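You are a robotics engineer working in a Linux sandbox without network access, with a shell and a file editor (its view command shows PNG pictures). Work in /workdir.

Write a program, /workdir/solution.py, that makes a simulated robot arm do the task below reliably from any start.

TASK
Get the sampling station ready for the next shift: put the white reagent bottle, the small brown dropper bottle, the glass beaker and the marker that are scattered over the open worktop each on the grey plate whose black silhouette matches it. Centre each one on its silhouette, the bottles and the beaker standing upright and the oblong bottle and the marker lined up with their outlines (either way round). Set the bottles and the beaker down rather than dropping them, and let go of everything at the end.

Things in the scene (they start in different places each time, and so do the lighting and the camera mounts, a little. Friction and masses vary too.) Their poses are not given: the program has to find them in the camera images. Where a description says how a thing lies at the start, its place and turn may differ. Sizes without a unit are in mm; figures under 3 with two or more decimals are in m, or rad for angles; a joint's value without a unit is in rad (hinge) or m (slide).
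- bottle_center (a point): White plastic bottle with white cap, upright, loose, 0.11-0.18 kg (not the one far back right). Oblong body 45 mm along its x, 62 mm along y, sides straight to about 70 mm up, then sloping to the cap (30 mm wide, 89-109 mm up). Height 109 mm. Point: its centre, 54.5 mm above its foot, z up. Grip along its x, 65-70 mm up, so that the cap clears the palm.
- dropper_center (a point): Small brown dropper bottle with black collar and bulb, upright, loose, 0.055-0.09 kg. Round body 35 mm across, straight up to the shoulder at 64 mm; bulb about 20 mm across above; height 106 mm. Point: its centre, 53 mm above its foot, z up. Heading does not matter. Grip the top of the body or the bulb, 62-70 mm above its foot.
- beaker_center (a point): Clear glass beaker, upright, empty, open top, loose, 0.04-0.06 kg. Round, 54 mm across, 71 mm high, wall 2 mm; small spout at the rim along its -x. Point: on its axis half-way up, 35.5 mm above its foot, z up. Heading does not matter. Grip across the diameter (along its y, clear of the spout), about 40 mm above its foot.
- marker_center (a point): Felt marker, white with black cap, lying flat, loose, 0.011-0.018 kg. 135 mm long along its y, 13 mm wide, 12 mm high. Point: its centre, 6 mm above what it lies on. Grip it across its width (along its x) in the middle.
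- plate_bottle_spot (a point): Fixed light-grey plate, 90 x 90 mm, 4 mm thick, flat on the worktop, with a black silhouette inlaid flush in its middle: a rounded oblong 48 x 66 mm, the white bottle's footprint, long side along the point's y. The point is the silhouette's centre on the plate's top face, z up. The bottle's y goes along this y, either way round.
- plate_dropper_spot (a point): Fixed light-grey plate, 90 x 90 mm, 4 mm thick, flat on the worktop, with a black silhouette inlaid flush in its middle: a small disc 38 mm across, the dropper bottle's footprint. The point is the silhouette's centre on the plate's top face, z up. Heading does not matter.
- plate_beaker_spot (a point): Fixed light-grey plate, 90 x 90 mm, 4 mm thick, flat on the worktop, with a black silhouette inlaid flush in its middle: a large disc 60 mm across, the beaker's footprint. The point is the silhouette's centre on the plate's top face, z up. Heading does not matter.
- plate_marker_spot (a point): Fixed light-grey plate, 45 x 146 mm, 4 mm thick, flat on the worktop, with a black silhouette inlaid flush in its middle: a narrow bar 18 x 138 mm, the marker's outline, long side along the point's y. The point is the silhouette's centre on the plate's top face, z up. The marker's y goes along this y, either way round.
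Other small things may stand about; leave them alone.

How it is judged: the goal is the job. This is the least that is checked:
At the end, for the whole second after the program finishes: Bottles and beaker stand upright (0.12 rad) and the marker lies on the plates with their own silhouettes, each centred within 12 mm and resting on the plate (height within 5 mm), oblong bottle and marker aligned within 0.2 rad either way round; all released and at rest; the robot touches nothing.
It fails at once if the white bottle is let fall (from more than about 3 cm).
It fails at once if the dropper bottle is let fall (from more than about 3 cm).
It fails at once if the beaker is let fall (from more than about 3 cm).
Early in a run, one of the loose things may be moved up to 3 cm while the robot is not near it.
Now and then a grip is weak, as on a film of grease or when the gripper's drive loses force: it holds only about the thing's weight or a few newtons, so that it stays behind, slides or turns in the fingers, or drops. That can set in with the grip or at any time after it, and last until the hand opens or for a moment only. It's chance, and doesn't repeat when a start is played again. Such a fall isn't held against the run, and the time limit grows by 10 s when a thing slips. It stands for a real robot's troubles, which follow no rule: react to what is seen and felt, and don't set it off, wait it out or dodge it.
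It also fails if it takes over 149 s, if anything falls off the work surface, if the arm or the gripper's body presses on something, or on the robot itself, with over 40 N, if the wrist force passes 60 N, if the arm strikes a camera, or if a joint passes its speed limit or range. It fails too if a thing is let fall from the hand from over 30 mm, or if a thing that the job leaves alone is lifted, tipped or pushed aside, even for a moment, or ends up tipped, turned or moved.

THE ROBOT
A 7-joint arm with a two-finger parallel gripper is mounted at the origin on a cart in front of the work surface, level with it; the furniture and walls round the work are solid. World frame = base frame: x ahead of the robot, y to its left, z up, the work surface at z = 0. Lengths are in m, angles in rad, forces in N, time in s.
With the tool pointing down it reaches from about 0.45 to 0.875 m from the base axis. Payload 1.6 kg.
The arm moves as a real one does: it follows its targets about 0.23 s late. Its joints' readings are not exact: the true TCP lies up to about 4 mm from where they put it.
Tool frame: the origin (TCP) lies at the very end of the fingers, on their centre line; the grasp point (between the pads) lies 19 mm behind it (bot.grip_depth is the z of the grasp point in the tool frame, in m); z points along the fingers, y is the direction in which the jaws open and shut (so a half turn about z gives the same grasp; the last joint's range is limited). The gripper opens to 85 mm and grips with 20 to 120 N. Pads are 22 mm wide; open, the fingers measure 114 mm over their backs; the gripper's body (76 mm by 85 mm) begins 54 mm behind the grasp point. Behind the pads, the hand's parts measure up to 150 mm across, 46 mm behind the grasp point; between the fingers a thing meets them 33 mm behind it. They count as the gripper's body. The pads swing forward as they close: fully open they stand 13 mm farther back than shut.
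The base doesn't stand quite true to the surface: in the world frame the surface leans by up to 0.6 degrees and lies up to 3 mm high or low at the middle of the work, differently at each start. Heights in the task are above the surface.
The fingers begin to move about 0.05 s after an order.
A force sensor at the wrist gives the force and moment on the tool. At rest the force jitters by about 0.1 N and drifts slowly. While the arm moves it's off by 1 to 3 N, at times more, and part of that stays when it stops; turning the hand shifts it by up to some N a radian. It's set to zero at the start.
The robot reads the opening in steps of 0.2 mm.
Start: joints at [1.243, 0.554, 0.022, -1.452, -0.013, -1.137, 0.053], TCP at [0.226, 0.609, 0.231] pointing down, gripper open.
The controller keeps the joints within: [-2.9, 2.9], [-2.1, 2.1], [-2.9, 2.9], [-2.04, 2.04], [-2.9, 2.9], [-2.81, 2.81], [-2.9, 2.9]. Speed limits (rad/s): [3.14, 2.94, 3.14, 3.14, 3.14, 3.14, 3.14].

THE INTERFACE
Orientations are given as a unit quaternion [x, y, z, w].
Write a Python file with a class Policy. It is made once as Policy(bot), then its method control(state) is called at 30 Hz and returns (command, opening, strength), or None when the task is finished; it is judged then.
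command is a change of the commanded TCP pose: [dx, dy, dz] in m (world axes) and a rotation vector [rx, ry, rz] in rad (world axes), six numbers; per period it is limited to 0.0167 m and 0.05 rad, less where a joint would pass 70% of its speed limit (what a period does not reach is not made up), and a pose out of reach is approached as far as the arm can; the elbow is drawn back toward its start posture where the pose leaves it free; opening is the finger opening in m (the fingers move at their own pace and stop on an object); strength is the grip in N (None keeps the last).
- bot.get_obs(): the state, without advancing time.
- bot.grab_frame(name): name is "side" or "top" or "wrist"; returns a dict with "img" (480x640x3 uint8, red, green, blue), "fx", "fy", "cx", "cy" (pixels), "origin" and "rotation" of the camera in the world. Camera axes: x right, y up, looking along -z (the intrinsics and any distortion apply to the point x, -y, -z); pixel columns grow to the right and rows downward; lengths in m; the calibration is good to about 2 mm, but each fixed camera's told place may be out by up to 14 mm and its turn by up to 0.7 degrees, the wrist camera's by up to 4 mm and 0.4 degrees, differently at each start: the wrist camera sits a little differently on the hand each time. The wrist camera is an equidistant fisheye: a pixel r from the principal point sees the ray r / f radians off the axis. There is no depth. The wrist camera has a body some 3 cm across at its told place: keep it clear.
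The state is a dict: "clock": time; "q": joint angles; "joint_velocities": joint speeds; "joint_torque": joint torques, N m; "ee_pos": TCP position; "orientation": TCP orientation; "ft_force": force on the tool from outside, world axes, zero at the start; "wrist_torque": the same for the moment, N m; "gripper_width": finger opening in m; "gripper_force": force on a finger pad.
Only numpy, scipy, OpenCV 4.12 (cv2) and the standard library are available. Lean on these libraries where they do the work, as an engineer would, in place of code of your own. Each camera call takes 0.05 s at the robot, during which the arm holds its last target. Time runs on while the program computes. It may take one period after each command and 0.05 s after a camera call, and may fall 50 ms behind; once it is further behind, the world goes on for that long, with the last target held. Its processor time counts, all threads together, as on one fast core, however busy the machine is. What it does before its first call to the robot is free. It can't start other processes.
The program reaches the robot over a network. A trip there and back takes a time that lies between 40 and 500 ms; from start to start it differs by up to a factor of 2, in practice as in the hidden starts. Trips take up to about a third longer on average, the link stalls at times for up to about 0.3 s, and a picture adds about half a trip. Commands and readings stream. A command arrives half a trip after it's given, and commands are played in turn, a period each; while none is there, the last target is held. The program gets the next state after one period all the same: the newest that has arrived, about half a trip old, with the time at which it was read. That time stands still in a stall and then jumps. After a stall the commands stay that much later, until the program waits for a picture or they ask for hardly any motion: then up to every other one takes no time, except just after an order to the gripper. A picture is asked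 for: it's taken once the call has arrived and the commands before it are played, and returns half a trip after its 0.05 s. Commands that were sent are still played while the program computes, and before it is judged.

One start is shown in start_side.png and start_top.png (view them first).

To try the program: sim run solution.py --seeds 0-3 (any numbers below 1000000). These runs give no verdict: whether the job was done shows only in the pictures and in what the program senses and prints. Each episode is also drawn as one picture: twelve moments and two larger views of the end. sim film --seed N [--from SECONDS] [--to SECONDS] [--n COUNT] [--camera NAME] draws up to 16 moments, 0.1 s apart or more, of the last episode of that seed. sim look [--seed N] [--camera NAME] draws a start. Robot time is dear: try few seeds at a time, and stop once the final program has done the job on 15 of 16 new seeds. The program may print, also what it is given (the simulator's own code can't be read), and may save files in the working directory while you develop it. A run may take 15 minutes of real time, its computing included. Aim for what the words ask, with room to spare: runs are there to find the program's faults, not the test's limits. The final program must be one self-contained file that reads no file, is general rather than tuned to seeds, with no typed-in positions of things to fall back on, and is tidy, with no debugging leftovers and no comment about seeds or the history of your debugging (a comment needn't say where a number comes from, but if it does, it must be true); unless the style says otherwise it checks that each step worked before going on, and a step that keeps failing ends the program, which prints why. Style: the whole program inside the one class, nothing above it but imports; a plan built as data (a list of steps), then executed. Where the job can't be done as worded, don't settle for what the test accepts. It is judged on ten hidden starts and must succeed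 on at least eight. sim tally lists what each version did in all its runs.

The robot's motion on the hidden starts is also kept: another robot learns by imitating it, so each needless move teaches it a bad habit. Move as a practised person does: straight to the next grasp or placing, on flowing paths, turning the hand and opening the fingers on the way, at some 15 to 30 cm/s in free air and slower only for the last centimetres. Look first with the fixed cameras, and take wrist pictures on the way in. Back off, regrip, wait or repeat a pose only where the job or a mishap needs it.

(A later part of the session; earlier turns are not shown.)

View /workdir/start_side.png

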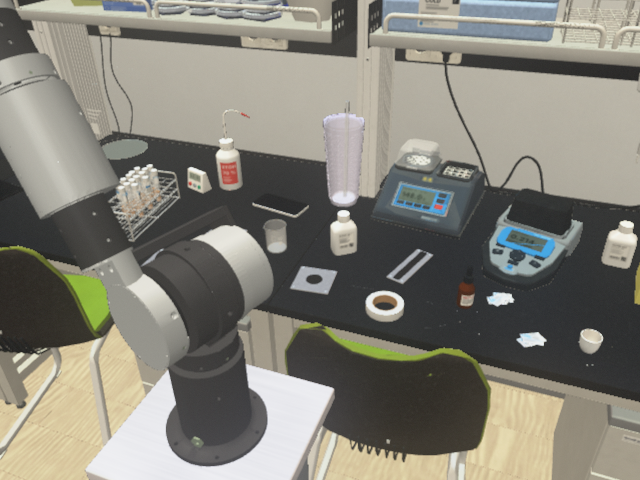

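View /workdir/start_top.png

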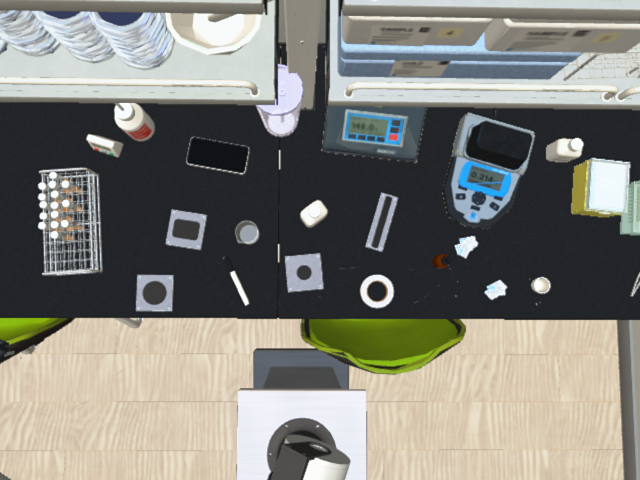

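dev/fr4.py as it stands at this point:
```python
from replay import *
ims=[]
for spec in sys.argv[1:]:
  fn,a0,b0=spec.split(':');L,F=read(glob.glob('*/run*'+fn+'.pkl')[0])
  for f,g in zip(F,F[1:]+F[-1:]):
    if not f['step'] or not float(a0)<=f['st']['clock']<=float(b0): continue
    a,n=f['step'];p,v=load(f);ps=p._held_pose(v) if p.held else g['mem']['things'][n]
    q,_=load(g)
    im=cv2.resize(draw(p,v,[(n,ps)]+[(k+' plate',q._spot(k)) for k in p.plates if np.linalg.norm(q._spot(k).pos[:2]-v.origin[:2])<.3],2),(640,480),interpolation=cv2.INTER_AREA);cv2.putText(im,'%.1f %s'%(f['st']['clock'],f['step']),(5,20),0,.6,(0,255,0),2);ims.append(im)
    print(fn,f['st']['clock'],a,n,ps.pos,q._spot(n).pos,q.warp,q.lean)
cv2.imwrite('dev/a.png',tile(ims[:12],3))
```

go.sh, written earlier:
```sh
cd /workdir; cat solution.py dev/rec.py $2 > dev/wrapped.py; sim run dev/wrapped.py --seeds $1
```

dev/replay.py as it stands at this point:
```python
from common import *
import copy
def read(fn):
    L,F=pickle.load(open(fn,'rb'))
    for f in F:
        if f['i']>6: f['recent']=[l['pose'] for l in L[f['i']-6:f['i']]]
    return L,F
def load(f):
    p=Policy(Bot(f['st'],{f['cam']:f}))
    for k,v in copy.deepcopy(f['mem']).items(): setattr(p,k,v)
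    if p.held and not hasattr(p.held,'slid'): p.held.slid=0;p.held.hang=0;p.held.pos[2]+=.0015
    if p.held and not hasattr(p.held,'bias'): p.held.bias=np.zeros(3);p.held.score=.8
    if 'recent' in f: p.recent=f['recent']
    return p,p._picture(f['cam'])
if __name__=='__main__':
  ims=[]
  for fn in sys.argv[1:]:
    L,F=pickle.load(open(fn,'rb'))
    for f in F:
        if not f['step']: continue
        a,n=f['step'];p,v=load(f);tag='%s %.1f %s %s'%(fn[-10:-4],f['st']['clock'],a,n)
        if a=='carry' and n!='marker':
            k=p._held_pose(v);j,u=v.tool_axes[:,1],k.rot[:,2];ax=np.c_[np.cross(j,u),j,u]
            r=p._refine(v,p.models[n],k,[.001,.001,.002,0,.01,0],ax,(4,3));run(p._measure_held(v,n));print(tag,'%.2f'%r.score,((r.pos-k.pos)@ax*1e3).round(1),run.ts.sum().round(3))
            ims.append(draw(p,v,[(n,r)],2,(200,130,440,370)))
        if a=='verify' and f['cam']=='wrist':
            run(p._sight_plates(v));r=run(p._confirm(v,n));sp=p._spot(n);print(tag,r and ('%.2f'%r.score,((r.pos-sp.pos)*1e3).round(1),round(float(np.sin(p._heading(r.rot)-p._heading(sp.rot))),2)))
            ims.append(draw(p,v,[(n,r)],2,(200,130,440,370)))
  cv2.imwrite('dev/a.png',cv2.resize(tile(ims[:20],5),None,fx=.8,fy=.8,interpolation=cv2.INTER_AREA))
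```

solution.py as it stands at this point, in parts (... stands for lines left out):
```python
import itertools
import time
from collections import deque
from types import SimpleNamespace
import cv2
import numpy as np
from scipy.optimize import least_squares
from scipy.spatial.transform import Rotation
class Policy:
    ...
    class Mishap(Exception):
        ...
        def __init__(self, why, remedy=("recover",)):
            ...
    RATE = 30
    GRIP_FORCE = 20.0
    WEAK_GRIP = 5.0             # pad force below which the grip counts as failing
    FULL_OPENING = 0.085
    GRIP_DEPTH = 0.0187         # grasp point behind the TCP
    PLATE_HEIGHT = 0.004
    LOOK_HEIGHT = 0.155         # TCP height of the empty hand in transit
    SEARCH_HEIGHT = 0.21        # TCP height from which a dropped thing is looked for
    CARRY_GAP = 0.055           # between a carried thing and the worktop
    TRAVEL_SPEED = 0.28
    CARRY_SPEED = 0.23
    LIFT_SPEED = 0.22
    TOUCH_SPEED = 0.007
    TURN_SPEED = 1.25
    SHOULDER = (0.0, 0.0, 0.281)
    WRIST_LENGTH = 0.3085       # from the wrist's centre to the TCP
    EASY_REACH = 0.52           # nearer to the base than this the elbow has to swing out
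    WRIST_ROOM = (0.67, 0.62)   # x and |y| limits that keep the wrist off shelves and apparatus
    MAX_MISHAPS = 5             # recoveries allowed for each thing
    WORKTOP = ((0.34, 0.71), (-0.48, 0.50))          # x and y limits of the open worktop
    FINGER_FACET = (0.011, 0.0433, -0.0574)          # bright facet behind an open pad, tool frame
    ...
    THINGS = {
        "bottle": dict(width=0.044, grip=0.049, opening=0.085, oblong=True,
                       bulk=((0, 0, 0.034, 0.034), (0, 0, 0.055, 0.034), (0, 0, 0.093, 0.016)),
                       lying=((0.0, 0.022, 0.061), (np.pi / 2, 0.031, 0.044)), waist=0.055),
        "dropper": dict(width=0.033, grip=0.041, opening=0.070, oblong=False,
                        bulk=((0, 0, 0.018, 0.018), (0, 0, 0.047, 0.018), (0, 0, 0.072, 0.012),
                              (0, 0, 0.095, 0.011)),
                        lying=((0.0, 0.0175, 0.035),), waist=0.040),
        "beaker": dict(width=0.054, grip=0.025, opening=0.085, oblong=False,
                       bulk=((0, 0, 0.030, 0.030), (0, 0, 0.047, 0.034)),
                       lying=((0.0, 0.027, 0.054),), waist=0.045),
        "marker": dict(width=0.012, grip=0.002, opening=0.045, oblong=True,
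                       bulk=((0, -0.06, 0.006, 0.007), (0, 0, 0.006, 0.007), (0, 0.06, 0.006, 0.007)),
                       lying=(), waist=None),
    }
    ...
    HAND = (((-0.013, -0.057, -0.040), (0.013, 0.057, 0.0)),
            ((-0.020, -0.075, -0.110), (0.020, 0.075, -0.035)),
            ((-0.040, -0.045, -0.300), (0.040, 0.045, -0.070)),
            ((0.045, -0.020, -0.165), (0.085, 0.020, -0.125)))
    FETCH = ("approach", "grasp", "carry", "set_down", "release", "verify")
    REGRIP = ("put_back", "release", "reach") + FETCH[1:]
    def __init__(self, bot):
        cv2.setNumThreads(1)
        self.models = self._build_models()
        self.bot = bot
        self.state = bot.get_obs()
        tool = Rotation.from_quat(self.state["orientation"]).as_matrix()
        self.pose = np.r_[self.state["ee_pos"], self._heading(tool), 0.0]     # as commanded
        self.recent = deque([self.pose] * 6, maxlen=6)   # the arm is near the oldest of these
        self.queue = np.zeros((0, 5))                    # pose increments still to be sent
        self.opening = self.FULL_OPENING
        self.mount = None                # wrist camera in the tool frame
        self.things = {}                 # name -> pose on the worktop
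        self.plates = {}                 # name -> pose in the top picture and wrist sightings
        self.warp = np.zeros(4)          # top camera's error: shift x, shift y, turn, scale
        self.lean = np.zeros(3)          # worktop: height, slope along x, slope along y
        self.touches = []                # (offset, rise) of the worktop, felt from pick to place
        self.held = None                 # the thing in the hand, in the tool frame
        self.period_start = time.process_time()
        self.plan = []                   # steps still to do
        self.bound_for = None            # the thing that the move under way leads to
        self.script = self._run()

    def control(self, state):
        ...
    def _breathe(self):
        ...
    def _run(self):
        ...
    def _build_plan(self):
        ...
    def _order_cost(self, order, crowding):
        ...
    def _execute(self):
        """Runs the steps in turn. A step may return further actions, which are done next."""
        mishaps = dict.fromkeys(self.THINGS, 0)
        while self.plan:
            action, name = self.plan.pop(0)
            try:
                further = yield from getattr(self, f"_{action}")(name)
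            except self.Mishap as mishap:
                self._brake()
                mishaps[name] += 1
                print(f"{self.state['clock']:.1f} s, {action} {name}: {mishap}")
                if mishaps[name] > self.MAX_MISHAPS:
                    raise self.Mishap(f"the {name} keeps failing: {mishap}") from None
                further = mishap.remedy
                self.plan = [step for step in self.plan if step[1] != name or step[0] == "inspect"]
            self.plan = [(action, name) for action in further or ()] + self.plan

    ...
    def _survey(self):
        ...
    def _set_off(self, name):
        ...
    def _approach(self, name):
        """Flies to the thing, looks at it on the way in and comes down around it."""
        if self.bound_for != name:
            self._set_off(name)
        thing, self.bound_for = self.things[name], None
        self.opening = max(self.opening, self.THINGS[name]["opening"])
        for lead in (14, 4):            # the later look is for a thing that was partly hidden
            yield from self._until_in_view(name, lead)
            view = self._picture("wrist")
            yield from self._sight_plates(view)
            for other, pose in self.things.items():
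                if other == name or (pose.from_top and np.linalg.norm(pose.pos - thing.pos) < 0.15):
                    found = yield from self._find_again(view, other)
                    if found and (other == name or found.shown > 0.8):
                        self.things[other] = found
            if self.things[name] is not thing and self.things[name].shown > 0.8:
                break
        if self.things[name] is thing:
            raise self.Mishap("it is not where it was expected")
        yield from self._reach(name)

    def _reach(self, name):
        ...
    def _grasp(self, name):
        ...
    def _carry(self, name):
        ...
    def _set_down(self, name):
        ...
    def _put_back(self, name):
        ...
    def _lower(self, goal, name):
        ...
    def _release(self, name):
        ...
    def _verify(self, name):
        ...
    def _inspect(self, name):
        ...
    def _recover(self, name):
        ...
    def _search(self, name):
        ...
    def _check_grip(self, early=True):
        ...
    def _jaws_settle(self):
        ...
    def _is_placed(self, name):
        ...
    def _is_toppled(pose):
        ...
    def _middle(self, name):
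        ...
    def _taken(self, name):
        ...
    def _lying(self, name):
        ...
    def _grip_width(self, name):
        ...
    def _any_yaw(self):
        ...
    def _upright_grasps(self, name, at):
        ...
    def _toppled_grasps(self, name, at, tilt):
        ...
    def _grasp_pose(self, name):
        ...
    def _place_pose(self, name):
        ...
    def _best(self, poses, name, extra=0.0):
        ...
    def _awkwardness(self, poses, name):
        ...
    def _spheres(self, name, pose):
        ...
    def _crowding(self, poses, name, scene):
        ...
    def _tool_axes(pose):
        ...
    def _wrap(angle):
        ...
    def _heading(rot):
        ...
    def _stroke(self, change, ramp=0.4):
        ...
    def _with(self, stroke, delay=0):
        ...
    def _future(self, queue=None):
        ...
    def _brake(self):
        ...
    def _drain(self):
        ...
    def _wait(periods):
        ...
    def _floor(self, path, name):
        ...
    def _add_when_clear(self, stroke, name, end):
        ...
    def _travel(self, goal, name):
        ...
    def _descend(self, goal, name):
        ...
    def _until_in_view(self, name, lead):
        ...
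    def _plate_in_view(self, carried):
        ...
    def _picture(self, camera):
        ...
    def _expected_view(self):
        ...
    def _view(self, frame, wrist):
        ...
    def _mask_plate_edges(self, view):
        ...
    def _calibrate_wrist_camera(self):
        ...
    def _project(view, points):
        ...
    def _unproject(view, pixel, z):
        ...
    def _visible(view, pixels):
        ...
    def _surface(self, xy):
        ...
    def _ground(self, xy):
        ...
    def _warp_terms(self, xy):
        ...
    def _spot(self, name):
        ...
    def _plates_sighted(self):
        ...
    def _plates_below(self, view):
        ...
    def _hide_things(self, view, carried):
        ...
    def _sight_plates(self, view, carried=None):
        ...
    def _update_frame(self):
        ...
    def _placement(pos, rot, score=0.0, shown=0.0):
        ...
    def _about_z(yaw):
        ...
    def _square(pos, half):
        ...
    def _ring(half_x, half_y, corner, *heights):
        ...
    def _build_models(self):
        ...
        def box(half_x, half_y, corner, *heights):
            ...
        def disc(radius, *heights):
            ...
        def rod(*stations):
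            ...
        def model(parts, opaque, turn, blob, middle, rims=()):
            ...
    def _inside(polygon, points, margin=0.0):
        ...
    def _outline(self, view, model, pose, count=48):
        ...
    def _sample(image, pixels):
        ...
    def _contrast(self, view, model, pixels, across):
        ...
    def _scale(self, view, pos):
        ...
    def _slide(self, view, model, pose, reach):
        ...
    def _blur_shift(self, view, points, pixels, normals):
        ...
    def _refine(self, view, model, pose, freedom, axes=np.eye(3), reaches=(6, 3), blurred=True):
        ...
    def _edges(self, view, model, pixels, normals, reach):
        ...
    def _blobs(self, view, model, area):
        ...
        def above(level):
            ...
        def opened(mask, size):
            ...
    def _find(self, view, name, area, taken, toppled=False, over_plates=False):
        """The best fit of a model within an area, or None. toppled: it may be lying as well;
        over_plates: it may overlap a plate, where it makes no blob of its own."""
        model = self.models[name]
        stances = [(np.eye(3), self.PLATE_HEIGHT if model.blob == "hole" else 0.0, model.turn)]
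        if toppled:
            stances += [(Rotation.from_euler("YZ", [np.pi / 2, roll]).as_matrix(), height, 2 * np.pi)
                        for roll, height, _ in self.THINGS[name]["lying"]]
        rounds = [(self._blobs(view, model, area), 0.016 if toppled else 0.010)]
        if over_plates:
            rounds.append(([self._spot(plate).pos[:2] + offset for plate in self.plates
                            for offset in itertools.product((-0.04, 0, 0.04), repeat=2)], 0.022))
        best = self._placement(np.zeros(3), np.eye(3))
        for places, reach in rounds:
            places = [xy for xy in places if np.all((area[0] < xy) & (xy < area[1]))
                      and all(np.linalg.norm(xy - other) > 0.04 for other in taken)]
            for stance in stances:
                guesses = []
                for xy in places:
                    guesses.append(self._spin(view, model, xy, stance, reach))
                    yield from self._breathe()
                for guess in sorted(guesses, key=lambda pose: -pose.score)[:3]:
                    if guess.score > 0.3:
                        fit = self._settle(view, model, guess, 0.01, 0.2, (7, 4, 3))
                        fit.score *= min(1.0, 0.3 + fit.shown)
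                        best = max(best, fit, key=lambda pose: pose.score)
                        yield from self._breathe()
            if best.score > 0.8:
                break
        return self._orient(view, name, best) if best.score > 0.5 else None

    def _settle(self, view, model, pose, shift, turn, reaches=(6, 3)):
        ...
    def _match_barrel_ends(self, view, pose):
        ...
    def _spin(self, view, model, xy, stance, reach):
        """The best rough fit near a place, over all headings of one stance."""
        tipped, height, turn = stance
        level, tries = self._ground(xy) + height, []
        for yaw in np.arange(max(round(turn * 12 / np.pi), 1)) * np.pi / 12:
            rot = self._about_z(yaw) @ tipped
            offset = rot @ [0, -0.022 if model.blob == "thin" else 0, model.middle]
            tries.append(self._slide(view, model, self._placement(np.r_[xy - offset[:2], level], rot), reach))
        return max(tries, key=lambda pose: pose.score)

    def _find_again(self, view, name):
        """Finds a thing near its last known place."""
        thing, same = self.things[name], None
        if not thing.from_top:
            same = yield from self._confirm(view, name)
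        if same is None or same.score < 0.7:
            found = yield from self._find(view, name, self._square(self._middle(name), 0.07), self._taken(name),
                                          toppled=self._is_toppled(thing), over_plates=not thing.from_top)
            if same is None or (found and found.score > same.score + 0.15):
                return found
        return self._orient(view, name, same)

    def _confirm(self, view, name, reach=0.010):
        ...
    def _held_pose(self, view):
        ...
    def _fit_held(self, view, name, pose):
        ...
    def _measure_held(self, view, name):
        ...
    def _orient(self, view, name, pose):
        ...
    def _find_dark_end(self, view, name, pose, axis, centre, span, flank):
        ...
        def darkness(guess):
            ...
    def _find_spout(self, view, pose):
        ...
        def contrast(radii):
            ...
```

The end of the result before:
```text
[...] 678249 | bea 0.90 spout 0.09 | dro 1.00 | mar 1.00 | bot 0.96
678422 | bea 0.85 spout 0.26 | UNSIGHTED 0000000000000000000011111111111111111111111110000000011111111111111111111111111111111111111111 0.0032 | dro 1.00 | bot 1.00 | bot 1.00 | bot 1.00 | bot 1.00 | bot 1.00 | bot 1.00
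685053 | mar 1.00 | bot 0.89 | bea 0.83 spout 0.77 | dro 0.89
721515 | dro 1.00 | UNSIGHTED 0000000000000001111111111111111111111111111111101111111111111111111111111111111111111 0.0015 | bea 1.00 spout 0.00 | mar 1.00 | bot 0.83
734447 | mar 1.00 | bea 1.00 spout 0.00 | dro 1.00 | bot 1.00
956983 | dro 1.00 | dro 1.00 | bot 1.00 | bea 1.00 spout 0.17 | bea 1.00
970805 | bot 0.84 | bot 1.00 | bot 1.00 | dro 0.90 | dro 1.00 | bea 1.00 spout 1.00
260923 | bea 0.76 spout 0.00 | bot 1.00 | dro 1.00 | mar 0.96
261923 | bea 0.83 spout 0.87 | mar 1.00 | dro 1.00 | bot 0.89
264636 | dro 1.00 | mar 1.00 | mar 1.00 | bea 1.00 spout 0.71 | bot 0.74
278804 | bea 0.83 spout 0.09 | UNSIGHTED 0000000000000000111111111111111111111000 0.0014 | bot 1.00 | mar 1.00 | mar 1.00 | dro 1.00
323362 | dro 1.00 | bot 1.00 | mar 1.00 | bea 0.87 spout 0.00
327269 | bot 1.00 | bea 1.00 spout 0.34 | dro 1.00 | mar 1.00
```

```bash
cd /workdir && sed -i 's/self.things\[name\].shown > 0.8:/self.things[name].shown > 0.72:/' solution.py && mv data/run* old/ && cat > dev/drop.py <<'E'

Rec2=Policy
class Policy(Rec2):
    """Rig: lose each thing once from a low carry, then set it down with an unseen 10 mm slide."""
    dropped=();pressed=()
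    def _carry(s,name):
        if name in s.dropped:
            return (yield from Base._carry(s,name))
        s.dropped+=(name,);s.CARRY_GAP=0.02
        s._travel(s._place_pose(name),name);del s.CARRY_GAP
        while len(s.queue)>14:
            yield
            s._check_grip()
            xy=s.state['ee_pos'][:2]
            if np.linalg.norm(xy-s.held.taken_at[:2])>0.04 and max(s.state['ee_pos'][2],s.pose[2])-s.held.hang<0.025:
                print('   RIG drop',name,s.state['clock'])
                s.opening=s.held.width+0.02
                yield from s._wait(9)
                s.opening=0.0
                for _ in range(40):
                    yield
                    if s.state['gripper_width']<s.held.width-0.004: s._check_grip()
                break
        return (yield from Base._carry(s,name))
    def _lower(s,goal,name):
        if name!='marker' and name not in s.pressed and s.step[0]=='set_down':
            s.pressed+=(name,);i=len(s.log)
            r=yield from Base._lower(s,goal-[0,0,.010,0,0],name)
            yield from s._wait(8)
            print('   RIG press',name,'peak %.1f'%max(np.linalg.norm(l['ft_force']) for l in s.log[i:]))
            return False
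        return (yield from Base._lower(s,goal,name))
E
bash dev/go.sh 21-22 dev/drop.py
```

```text
seed 21: ran (50.93 s, 3.33 s of it while the program computed)
  peaks (forces smoothed over 0.04 s; joint_speed as a share of its limit): {'wrist_N': 49.19, 'joint_speed': 0.45}
  printed:
       4.4 grasp marker w 11.7 F 23 score 0.98 r 0.476
       9.6 set_down marker dz -0.3 sightings 1 r 0.560
       10.8 verify marker off [ 1.7 -0.6  0. ] score 0.96
       12.9 grasp beaker w 53.6 F 20 score 0.90 r 0.593
       RIG press beaker peak 36.1
       17.7 set_down beaker dz -2.8 sightings 2 r 0.597
       18.7 verify beaker off [-1.4  0.9  0. ] score 0.69
       21.1 grasp bottle w 43.4 F 21 score 0.86 r 0.589
       RIG drop bottle 21.9
    22.5 s, carry bottle: it is slipping from the fingers
       -> ('approach', 'grasp', 'carry', 'set_down', 'release', 'verify')
    31.4 s, approach bottle: it is not where it was expected
       -> ('approach', 'grasp', 'carry', 'set_down', 'release', 'verify')
       35.6 grasp bottle w 43.9 F 25 score 0.90 r 0.512
       RIG press bottle peak 45.2
       40.2 set_down bottle dz -0.0 sightings 5 r 0.476
       42.6 verify bottle off [-1.7 -0.1  0. ] score 0.72
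       45.2 grasp dropper w 32.0 F 19 score 1.00 r 0.520
       RIG press dropper peak 57.2
       48.2 set_down dropper dz -0.6 sightings 7 r 0.649
       49.2 verify dropper off [1.6 0.3 0. ] score 0.94
    Done: every thing is on its plate.
    data/run_1799223085236.pkl mount [-1.8 -0.6  0.2] lean [ 0.0003 -0.0102 -0.0035]
seed 22: ran (43.45 s, 0.56 s of it while the program computed)
  peaks (forces smoothed over 0.04 s; joint_speed as a share of its limit): {'wrist_N': 42.7, 'joint_speed': 0.29}
  printed:
       4.5 grasp marker w 11.7 F 23 score 1.00 r 0.430
       RIG drop marker 5.5833
    6.4 s, carry marker: it is slipping from the fingers
       -> ('approach', 'grasp', 'carry', 'set_down', 'release', 'verify')
       10.9 grasp marker w 11.7 F 23 score 0.88 r 0.442
       13.6 set_down marker dz -0.1 sightings 2 r 0.465
       14.8 verify marker off [1.8 0.9 0. ] score 0.94
       17.1 grasp dropper w 31.7 F 19 score 1.00 r 0.489
    20.5 s: the dropper has slid 4 mm in the fingers
       RIG press dropper peak 19.8
       21.9 set_down dropper dz -3.5 sightings 2 r 0.591
       23.1 verify dropper off [-0.   0.5  0. ] score 1.00
       25.4 grasp beaker w 52.8 F 22 score 0.90 r 0.675
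       RIG drop beaker 26.1583
    26.8 s, carry beaker: it is slipping from the fingers
       -> ('approach', 'grasp', 'carry', 'set_down', 'release', 'verify')
       31.6 grasp beaker w 53.8 F 21 score 0.89 r 0.662
       RIG press beaker peak 46.5
       34.1 set_down beaker dz -2.6 sightings 3 r 0.610
       35.2 verify beaker off [-0.6 -0.5  0. ] score 0.76
       37.6 grasp bottle w 43.4 F 20 score 0.87 r 0.656
       RIG press bottle peak 45.1
       40.7 set_down bottle dz -4.7 sightings 5 r 0.439
       41.8 verify bottle off [-3.2  3.1  0. ] score 0.82
    Done: every thing is on its plate.
    data/run_1799223077726.pkl mount [ 0.8 -1.  -2.1] lean [-0.002  -0.0039 -0.0047]
seed 21 drawn, picture: /workdir/pics/film_28_21.png
seed 22 drawn, picture: /workdir/pics/film_28_22.png
2 run
```

```bash
cd /workdir && python dev/fr4.py 085236:21:37 077726:17:23 | cut -c1-110
```

View /workdir/dev/a.png

```text
085236 24.2333 recover bottle [ 0.4754 -0.0356  0.    ] [ 0.4732 -0.0404  0.0051] [-0.0179 -0.0128  0.0038 -0.
085236 27.5083 recover bottle [0.499  0.0538 0.0008] [ 0.4732 -0.0404  0.0051] [-0.0179 -0.0128  0.0038 -0.012
085236 30.8667 approach bottle [0.499  0.0538 0.0008] [ 0.4732 -0.0404  0.0051] [-0.0179 -0.0128  0.0038 -0.01
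085236 31.2333 approach bottle [0.499  0.0538 0.0008] [ 0.4736 -0.0413  0.0051] [-0.0178 -0.013   0.004  -0.01
085236 32.6333 recover bottle [0.505  0.0859 0.0318] [ 0.4736 -0.0413  0.0051] [-0.0178 -0.013   0.004  -0.012
085236 33.05 approach bottle [0.5051 0.0861 0.0318] [ 0.4737 -0.0416  0.005 ] [-0.0176 -0.0131  0.0041 -0.0119
085236 35.2833 grasp bottle [0.5051 0.0861 0.0318] [ 0.4737 -0.0416  0.005 ] [-0.0176 -0.0131  0.0041 -0.0119]
077726 20.5167 carry dropper [0.4852 0.3121 0.1079] [0.459  0.3723 0.0007] [-0.0012  0.0072  0.0048 -0.0063] [
```

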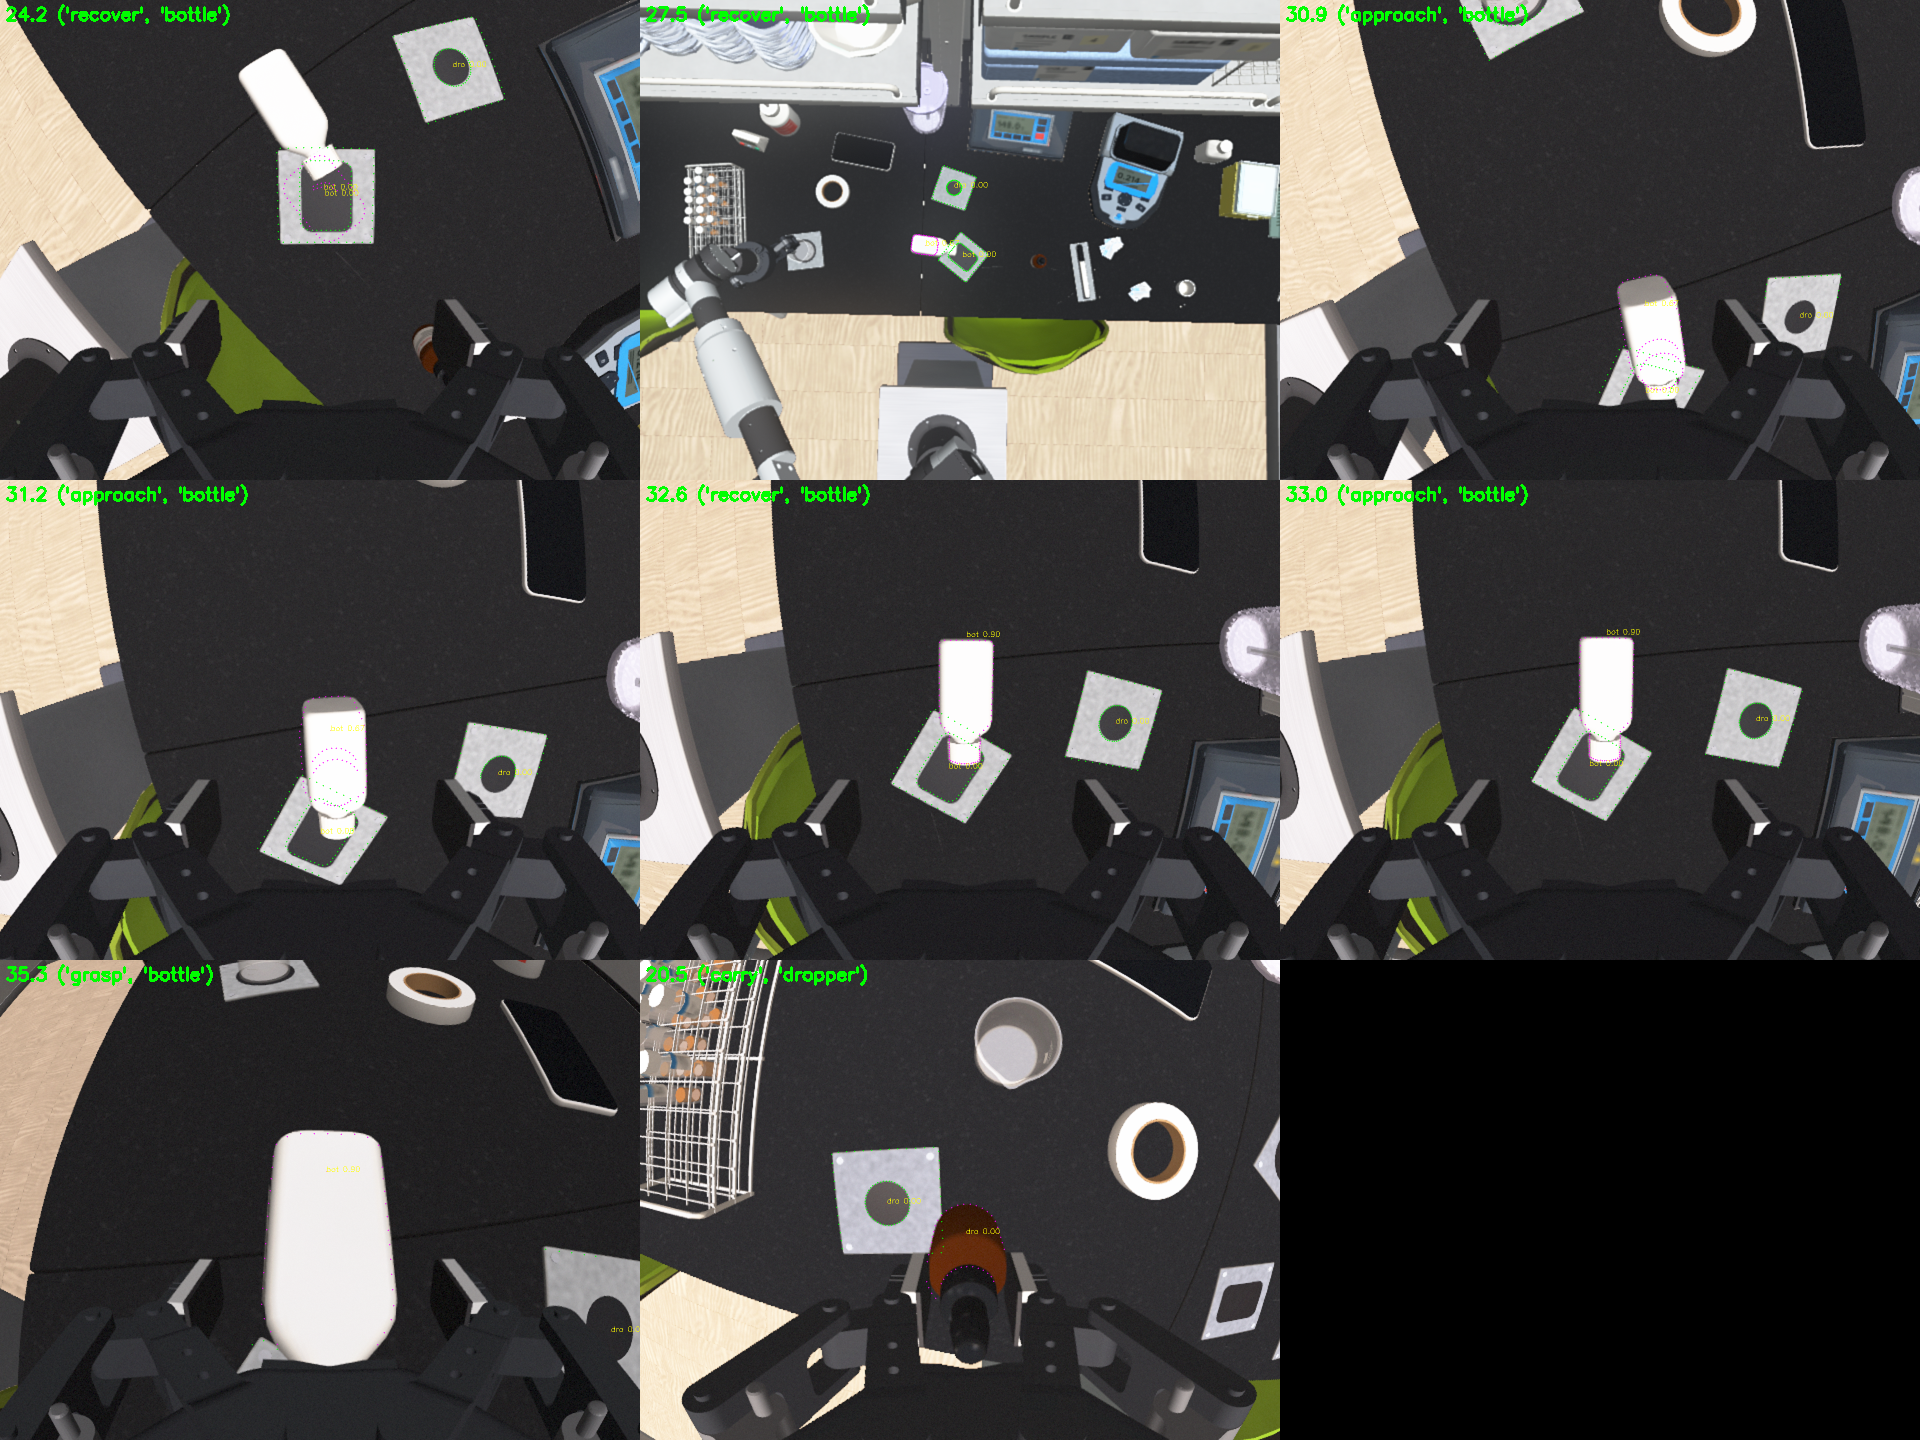

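```bash
cd /workdir && cat > dev/t_l.py <<'E'
from replay import *
L,F=read(glob.glob('*/run*085236.pkl')[0])
for f in F:
    if f['step'] and f['step'][0]=='recover':
        p,v=load(f);n='bottle';m=p.models[n]
        area=np.clip(p._square(p._middle(n),.2),*np.transpose(p.WORKTOP))
        B=p._blobs(v,m,area);print(f['st']['clock'],f['cam'],B)
        for xy in B:
            st=[(np.eye(3),0,m.turn)]+[(R.from_euler("YZ",[np.pi/2,roll]).as_matrix(),h,2*np.pi) for roll,h,_ in p.THINGS[n]['lying']]
            for s in st:
                g=p._spin(v,m,xy,s,.016);r=p._settle(v,m,g,.01,.2,(7,4,3));print('  ',xy,'%.2f %.2f %.2f'%(g.score,r.score,r.shown),r.pos,r.rot[:,2])
        r=run(p._find(v,n,area,p._taken(n),True,True));print(r and (r.score,r.pos,r.rot[:,2]),run.ts.sum())
E
python dev/t_l.py
```

```text
24.2333 wrist [array([ 0.7877, -0.1014]), array([ 0.6111, -0.0096]), array([ 0.7429, -0.214 ]), array([ 0.3101, -0.1243]), array([ 0.1022, -0.1343]), array([0.4978, 0.0414]), array([0.1513, 0.0757])]
   [ 0.7877 -0.1014] 0.37 0.42 0.33 [ 0.7939 -0.1254  0.0011] [0. 0. 1.]
   [ 0.7877 -0.1014] 0.46 0.38 1.00 [ 0.7888 -0.0542  0.0231] [ 0.0625 -0.998   0.    ]
   [ 0.7877 -0.1014] 0.41 0.38 1.00 [ 0.7826 -0.0523  0.0321] [ 0.0878 -0.9961  0.    ]
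   [ 0.6111 -0.0096] 0.28 0.16 1.00 [ 0.6104 -0.0107  0.0049] [0. 0. 1.]
   [ 0.6111 -0.0096] 0.16 0.05 1.00 [ 0.5684 -0.0232  0.0269] [ 0.9999 -0.0132  0.    ]
   [ 0.6111 -0.0096] 0.20 0.21 1.00 [ 0.5367 -0.0068  0.0359] [ 0.9993 -0.0364  0.    ]
   [ 0.7429 -0.214 ] 0.00 0.54 0.26 [ 0.7547 -0.2301  0.0015] [0. 0. 1.]
   [ 0.7429 -0.214 ] 0.49 0.43 0.64 [ 0.7477 -0.1747  0.0235] [-0.0026 -1.      0.    ]
   [ 0.7429 -0.214 ] 0.51 0.77 0.58 [ 0.7598 -0.173   0.0325] [-0.1688 -0.9857  0.    ]
   [ 0.3101 -0.1243] 0.44 0.14 0.24 [ 0.2916 -0.1208  0.0015] [0. 0. 1.]
   [ 0.3101 -0.1243] 0.52 0.35 0.48 [ 0.2948 -0.1787  0.0235] [0.2302 0.9732 0.    ]
   [ 0.3101 -0.1243] 0.60 0.23 0.50 [ 0.3016 -0.1489  0.0325] [0.1966 0.9805 0.    ]
   [ 0.1022 -0.1343] 0.00 0.00 0.00 [ 0.1022 -0.1343  0.0016] [0. 0. 1.]
   [ 0.1022 -0.1343] 0.00 0.00 0.00 [ 0.0542 -0.1343  0.0236] [1. 0. 0.]
   [ 0.1022 -0.1343] 0.00 0.00 0.00 [ 0.0542 -0.1343  0.0326] [1. 0. 0.]
   [0.4978 0.0414] 0.46 0.51 1.00 [0.5002 0.0567 0.0008] [0. 0. 1.]
   [0.4978 0.0414] 0.53 0.43 1.00 [0.4939 0.0858 0.0228] [-0.0367 -0.9993  0.    ]
   [0.4978 0.0414] 0.63 0.40 1.00 [ 0.4815 -0.0167  0.0318] [0.2978 0.9546 0.    ]
   [0.1513 0.0757] 0.00 0.29 0.21 [0.1492 0.0879 0.0009] [0. 0. 1.]
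   [0.1513 0.0757] 0.55 0.79 0.23 [0.1201 0.1416 0.0229] [-0.0044 -1.      0.    ]
   [0.1513 0.0757] 0.55 0.72 0.22 [0.1292 0.1392 0.0319] [-0.0082 -1.      0.    ]
(np.float64(0.5147058823529411), array([0.5002, 0.0567, 0.0008]), array([0., 0., 1.])) 1.5784144089999999
27.5083 top [array([ 0.7519, -0.1867]), array([ 0.6399, -0.0131]), array([0.6718, 0.0029]), array([0.4968, 0.04  ]), array([0.2863, 0.1402]), array([0.2905, 0.0741]), array([0.2895, 0.0247])]
   [ 0.7519 -0.1867] 0.34 0.33 1.00 [ 0.7664 -0.1844  0.0014] [0. 0. 1.]
   [ 0.7519 -0.1867] 0.41 0.45 1.00 [ 0.7763 -0.1413  0.0234] [-0.043  -0.9991  0.    ]
   [ 0.7519 -0.1867] 0.42 0.38 1.00 [ 0.7675 -0.1395  0.0324] [ 0.0212 -0.9998  0.    ]
   [ 0.6399 -0.0131] 0.35 0.35 1.00 [ 0.6327 -0.003   0.0049] [0. 0. 1.]
   [ 0.6399 -0.0131] 0.32 0.35 1.00 [ 0.6343 -0.0756  0.0269] [0.2937 0.9559 0.    ]
   [ 0.6399 -0.0131] 0.28 0.35 1.00 [ 0.6347 -0.0756  0.0359] [0.4501 0.893  0.    ]
   [0.6718 0.0029] 0.36 0.42 1.00 [0.6531 0.0071 0.0049] [0. 0. 1.]
   [0.6718 0.0029] 0.30 0.35 1.00 [0.6706 0.0425 0.0269] [-0.2908 -0.9568  0.    ]
   [0.6718 0.0029] 0.31 0.21 1.00 [0.7136 0.0552 0.0359] [-0.4799 -0.8773  0.    ]
   [0.4968 0.04  ] 0.82 0.71 1.00 [0.4991 0.0538 0.0008] [0. 0. 1.]
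   [0.4968 0.04  ] 0.64 0.51 1.00 [0.4932 0.0857 0.0228] [-0.0256 -0.9997  0.    ]
   [0.4968 0.04  ] 0.70 0.51 1.00 [ 0.4992 -0.023   0.0318] [-0.041   0.9992  0.    ]
   [0.2863 0.1402] 0.35 0.40 1.00 [0.3019 0.1429 0.0006] [0. 0. 1.]
   [0.2863 0.1402] 0.34 0.26 1.00 [0.3272 0.1335 0.0226] [-0.9992 -0.0392  0.    ]
   [0.2863 0.1402] 0.35 0.34 1.00 [0.3274 0.1349 0.0316] [-0.9981 -0.0614  0.    ]
   [0.2905 0.0741] 0.49 0.60 1.00 [0.2984 0.0845 0.0008] [0. 0. 1.]
   [0.2905 0.0741] 0.60 0.41 1.00 [0.2898 0.1102 0.0228] [ 0.1927 -0.9813  0.    ]
   [0.2905 0.0741] 0.50 0.55 1.00 [0.2997 0.1107 0.0318] [ 0.1051 -0.9945  0.    ]
   [0.2895 0.0247] 0.59 0.46 1.00 [0.298  0.0244 0.001 ] [0. 0. 1.]
   [0.2895 0.0247] 0.45 0.54 1.00 [ 0.2936 -0.0001  0.023 ] [0.0235 0.9997 0.    ]
   [0.2895 0.0247] 0.41 0.37 1.00 [0.3028 0.0009 0.032 ] [-0.2564  0.9666  0.    ]
(np.float64(0.7083333333333334), array([0.4991, 0.0538, 0.0008]), array([0., 0., 1.])) 1.2832098330000008
32.6333 wrist [array([0.4875, 0.0056]), array([ 0.7673, -0.0985]), array([0.3085, 0.1871]), array([0.4996, 0.0428])]
   [0.4875 0.0056] 0.38 0.27 1.00 [0.4911 0.0061 0.001 ] [0. 0. 1.]
   [0.4875 0.0056] 0.49 0.41 1.00 [ 0.4859 -0.0247  0.023 ] [0.0817 0.9967 0.    ]
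   [0.4875 0.0056] 0.53 0.42 1.00 [ 0.5014 -0.0245  0.032 ] [-0.0775  0.997   0.    ]
   [ 0.7673 -0.0985] 0.00 0.30 0.20 [ 0.7703 -0.0915  0.0011] [0. 0. 1.]
   [ 0.7673 -0.0985] 0.39 0.54 0.49 [ 0.7867 -0.1652  0.0231] [-0.1469  0.9892  0.    ]
   [ 0.7673 -0.0985] 0.41 0.51 0.49 [ 0.777  -0.1614  0.0321] [-0.1194  0.9929  0.    ]
   [0.3085 0.1871] 0.12 0.12 1.00 [0.3024 0.1679 0.0005] [0. 0. 1.]
   [0.3085 0.1871] 0.42 0.28 1.00 [0.2935 0.2279 0.0225] [ 0.2516 -0.9678  0.    ]
   [0.3085 0.1871] 0.42 0.29 1.00 [0.3025 0.2279 0.0315] [ 0.2025 -0.9793  0.    ]
   [0.4996 0.0428] 0.46 0.50 1.00 [0.5007 0.0519 0.0008] [0. 0. 1.]
   [0.4996 0.0428] 0.71 0.60 1.00 [0.4945 0.0863 0.0228] [-0.0262 -0.9997  0.    ]
   [0.4996 0.0428] 0.67 0.90 1.00 [0.505  0.0859 0.0318] [-0.1287 -0.9917  0.    ]
(np.float64(0.8974358974358975), array([0.505 , 0.0859, 0.0318]), array([-0.1287, -0.9917,  0.    ])) 0.2548617420000001
```

```bash
cd /workdir && python - <<'E'
s=open('solution.py').read()
def rep(a,b):
    global s
    assert s.count(a)==1,a
    s=s.replace(a,b)
rep('''                    guesses.append(self._spin(view, model, xy, stance, reach))''','''                    guesses += self._spin(view, model, xy, stance, reach)''')
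rep('''"""The best rough fit near a place, over all headings of one stance."""''','''"""The best rough fits of one stance near a place: one for each half turn of headings."""''')
rep('''        return max(tries, key=lambda pose: pose.score)
''','''        return [max(tries[i:i + 12], key=lambda pose: pose.score) for i in range(0, len(tries), 12)]
''')
rep('''                        fit = self._settle(view, model, guess, 0.01, 0.2, (7, 4, 3))''','''                        fit = self._settle(view, model, guess, 0.01, 0.2, (10, 7, 4, 3) if toppled else (7, 4, 3))''')
rep('''        mishaps = dict.fromkeys(self.THINGS, 0)
''','')
rep("                mishaps[name] += 1","                self.mishaps[name] += 1")
rep("if mishaps[name] > self.MAX","if self.mishaps[name] > self.MAX")
rep('''        self.bound_for = None            # the thing that the move under way leads to
''','''        self.mishaps = dict.fromkeys(self.THINGS, 0)
        self.bound_for = None            # the thing that the move under way leads to
''')
rep("toppled=self._is_toppled(thing), over_plates=not thing.from_top)","toppled=self.mishaps[name] > 0, over_plates=not thing.from_top)")
open('solution.py','w').write(s)
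E
sed -i 's/g=p._spin(v,m,xy,s,.016);r=.*$/pass/' dev/t_l.py; python dev/t_l.py | cut -c1-200; sed -i "s/    if 'recent' in f: p.recent/    p.mishaps={n:int(p._is_toppled(t)) for n,t in p.things.items()}\n    if 'recent' in f: p.recent/" dev/replay.py; python dev/t_all.py
```

```text
24.2333 wrist [array([ 0.7877, -0.1014]), array([ 0.6111, -0.0096]), array([ 0.7429, -0.214 ]), array([ 0.3101, -0.1243]), array([ 0.1022, -0.1343]), array([0.4978, 0.0414]), array([0.1513, 0.0757])]
(np.float64(0.8020833333333334), array([0.5041, 0.0854, 0.0318]), array([-0.132 , -0.9913,  0.    ])) 0.31716874399999995
27.5083 top [array([ 0.7519, -0.1867]), array([ 0.6399, -0.0131]), array([0.6718, 0.0029]), array([0.4968, 0.04  ]), array([0.2863, 0.1402]), array([0.2905, 0.0741]), array([0.2895, 0.0247])]
(np.float64(0.6875), array([0.499 , 0.0538, 0.0008]), array([0., 0., 1.])) 1.7063984769999998
32.6333 wrist [array([0.4875, 0.0056]), array([ 0.7673, -0.0985]), array([0.3085, 0.1871]), array([0.4996, 0.0428])]
(np.float64(0.8974358974358975), array([0.5049, 0.0858, 0.0318]), array([-0.1286, -0.9917,  0.    ])) 0.269223872
('approach', 'beaker') 0.89 0.89 0.89 0.85 0.88 0.84 0.87 0.91 0.89 0.92 0.92 0.90 0.86 0.66 0.95 1.00 0.96 0.80 0.92 0.83 0.81!327269 10.1 5 0.83 0.92 0.83 0.85 0.81 0.87 0.80 0.69
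('approach', 'bottle') 0.88 0.92 NONE 085236 30.9 NONE 085236 31.2 0.90 1.00 0.97 0.91 0.97 0.99 0.92 1.00 0.90 0.95 0.91 0.99 0.94 0.67!970805 22.6 19 1.00 0.93 0.81 0.89 0.98 0.78!327269 2.7 13 0.98 0.97 0.85 0.85 0.73 0.74
('approach', 'dropper') 1.00 1.00 0.96 1.00 1.00 1.00 1.00 1.00 1.00 1.00 1.00 1.00 0.96 0.96 1.00 1.00 1.00 0.96 1.00 0.98 0.94 1.00 1.00 1.00 0.92 1.00 0.94
('approach', 'marker') 1.00 0.88 0.98 1.00 1.00 1.00 1.00 1.00 1.00 1.00 1.00 1.00 1.00 1.00 1.00 0.94 1.00 1.00 1.00 1.00 1.00 1.00 1.00 1.00 1.00 1.00
('blind', 'beaker') 0.79/1 0.69/2 0.69/1 0.73/2 0.69/1 0.77/3 0.83/4 0.86/3 0.80/1 0.71/1 0.71/2 0.63/0 0.83/1 0.65/2 0.58/2 0.66/4 0.58/1 0.73/2 0.59/1 0.63/17 0.79/1 0.79/2 0.72/1 0.67/2 0.65/8 0.75/1
('blind', 'bottle') 0.81/4 0.85/3 0.88/2 0.88/2 0.71/1 0.90/2 0.96/24 0.77/0 0.78/1 0.73/2 0.58/2 0.65/5 0.69/11 0.68/5 0.91/2 0.69/2 0.71/3 0.77/2 0.60/5 0.82/2 0.76/2 0.73/0 0.57/3 0.82/3 0.62/2
('blind', 'dropper') 1.00/1 0.94/2 0.86/1 0.90/1 0.81/1 1.00/0 1.00/1 0.90/1 0.94/1 1.00/2 0.96/2 1.00/7 1.00/3 0.90/2 0.82/1 0.96/4 0.88/1 0.60/3 0.82/6 0.96/5 1.00/3 0.96/2 0.92/2 0.84/0 0.90/3
('blind', 'marker') 0.94/2 0.96/2 0.94/2 0.94/1 0.94/1 0.94/2 0.98/4 0.96/2 0.94/1 0.96/3 0.94/1 0.94/0 0.94/7 0.94/2 0.94/2 0.94/0 0.92/1 0.95/1 1.00/2 0.96/2 0.96/1 0.95/2 0.98/3
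('blindtime', 'beaker') 1.0 1.0 1.3 0.9 1.0 1.2 0.2 0.1 1.1 1.2 0.8 1.4 0.1 1.3 0.7 0.9 0.7 1.2 1.0 0.9 0.8 0.8 1.4 0.9 1.3 1.1
('blindtime', 'bottle') 0.3 0.3 0.4 0.4 2.4 0.6 0.3 2.5 2.2 2.0 2.1 1.3 1.8 1.7 0.4 1.6 1.6 1.4 1.4 1.2 1.8 1.6 2.1 0.2 1.8
('blindtime', 'dropper') 0.1 0.1 0.1 0.1 0.1 0.1 0.1 0.1 0.1 0.1 0.1 0.1 0.1 0.1 0.1 0.1 0.1 0.4 0.1 0.1 0.1 0.1 0.1 0.1 0.1
('blindtime', 'marker') 0.0 0.0 0.2 0.1 0.0 0.0 0.1 0.0 0.0 0.0 0.0 0.0 0.0 0.0 0.0 0.0 0.0 0.0 0.0 0.1 0.0 0.0 0.1
('recover', 'beaker') 0.93/0 0.67/0
('recover', 'bottle') 0.80/128 0.90/0 0.92/0 0.96/0
('recover', 'dropper') 0.96/1 1.00/1
('recover', 'marker') 0.92/0 1.00/0
('verify', 'beaker') 0.76/1 0.69/2 0.69/1 0.70/2 0.69/1 0.74/3 0.82/4 0.86/3 0.79/1 0.73/2 0.68/2 0.69/1 0.83/1 0.65/2 0.55/2 0.60/4 0.55/0 0.72/2 0.58/1 0.66/17 0.81/1 0.82/2 0.73/1 0.68/2 0.54/7 0.72/1
('verify', 'bottle') 0.82/4/0.01 0.72/2/0.01 0.88/2/0.02 0.86/2/0.00 0.75/1/0.02 0.90/2/0.00 0.42/17/0.07 0.75/0/0.00 0.78/1/0.01 0.76/3/0.02 0.62/2/0.11 0.64/5/0.00 0.66/11/0.04 0.69/5/0.00 0.90/2/0.03 0.67/3/0.07 0.81/2/0.02 0.69/2/0.00 0.58/4/0.02 0.78/2/0.02 0.80/2/0.02 0.69/0/0.00 0.56/3/0.00 0.84/3/0.01 0.61/2/0.00
('verify', 'dropper') 1.00/0 0.94/2 0.84/1 0.90/1 0.78/1 1.00/0 1.00/1 0.90/0 0.94/0 1.00/1 0.98/2 1.00/7 0.98/3 0.92/2 0.92/1 1.00/4 0.81/1 0.94/3 0.80/5 0.96/5 1.00/3 0.94/2 0.98/2 0.86/1 0.88/3
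('verify', 'marker') 0.94/2 0.96/2 0.94/2 0.94/1 0.94/1 0.94/2 0.98/4 0.94/2 0.94/1 0.96/3 0.94/1 0.94/0 0.94/7 0.94/2 0.94/2 0.94/0 0.92/1 0.95/1 1.00/2 0.96/2 0.96/1 0.95/2 0.98/3
```

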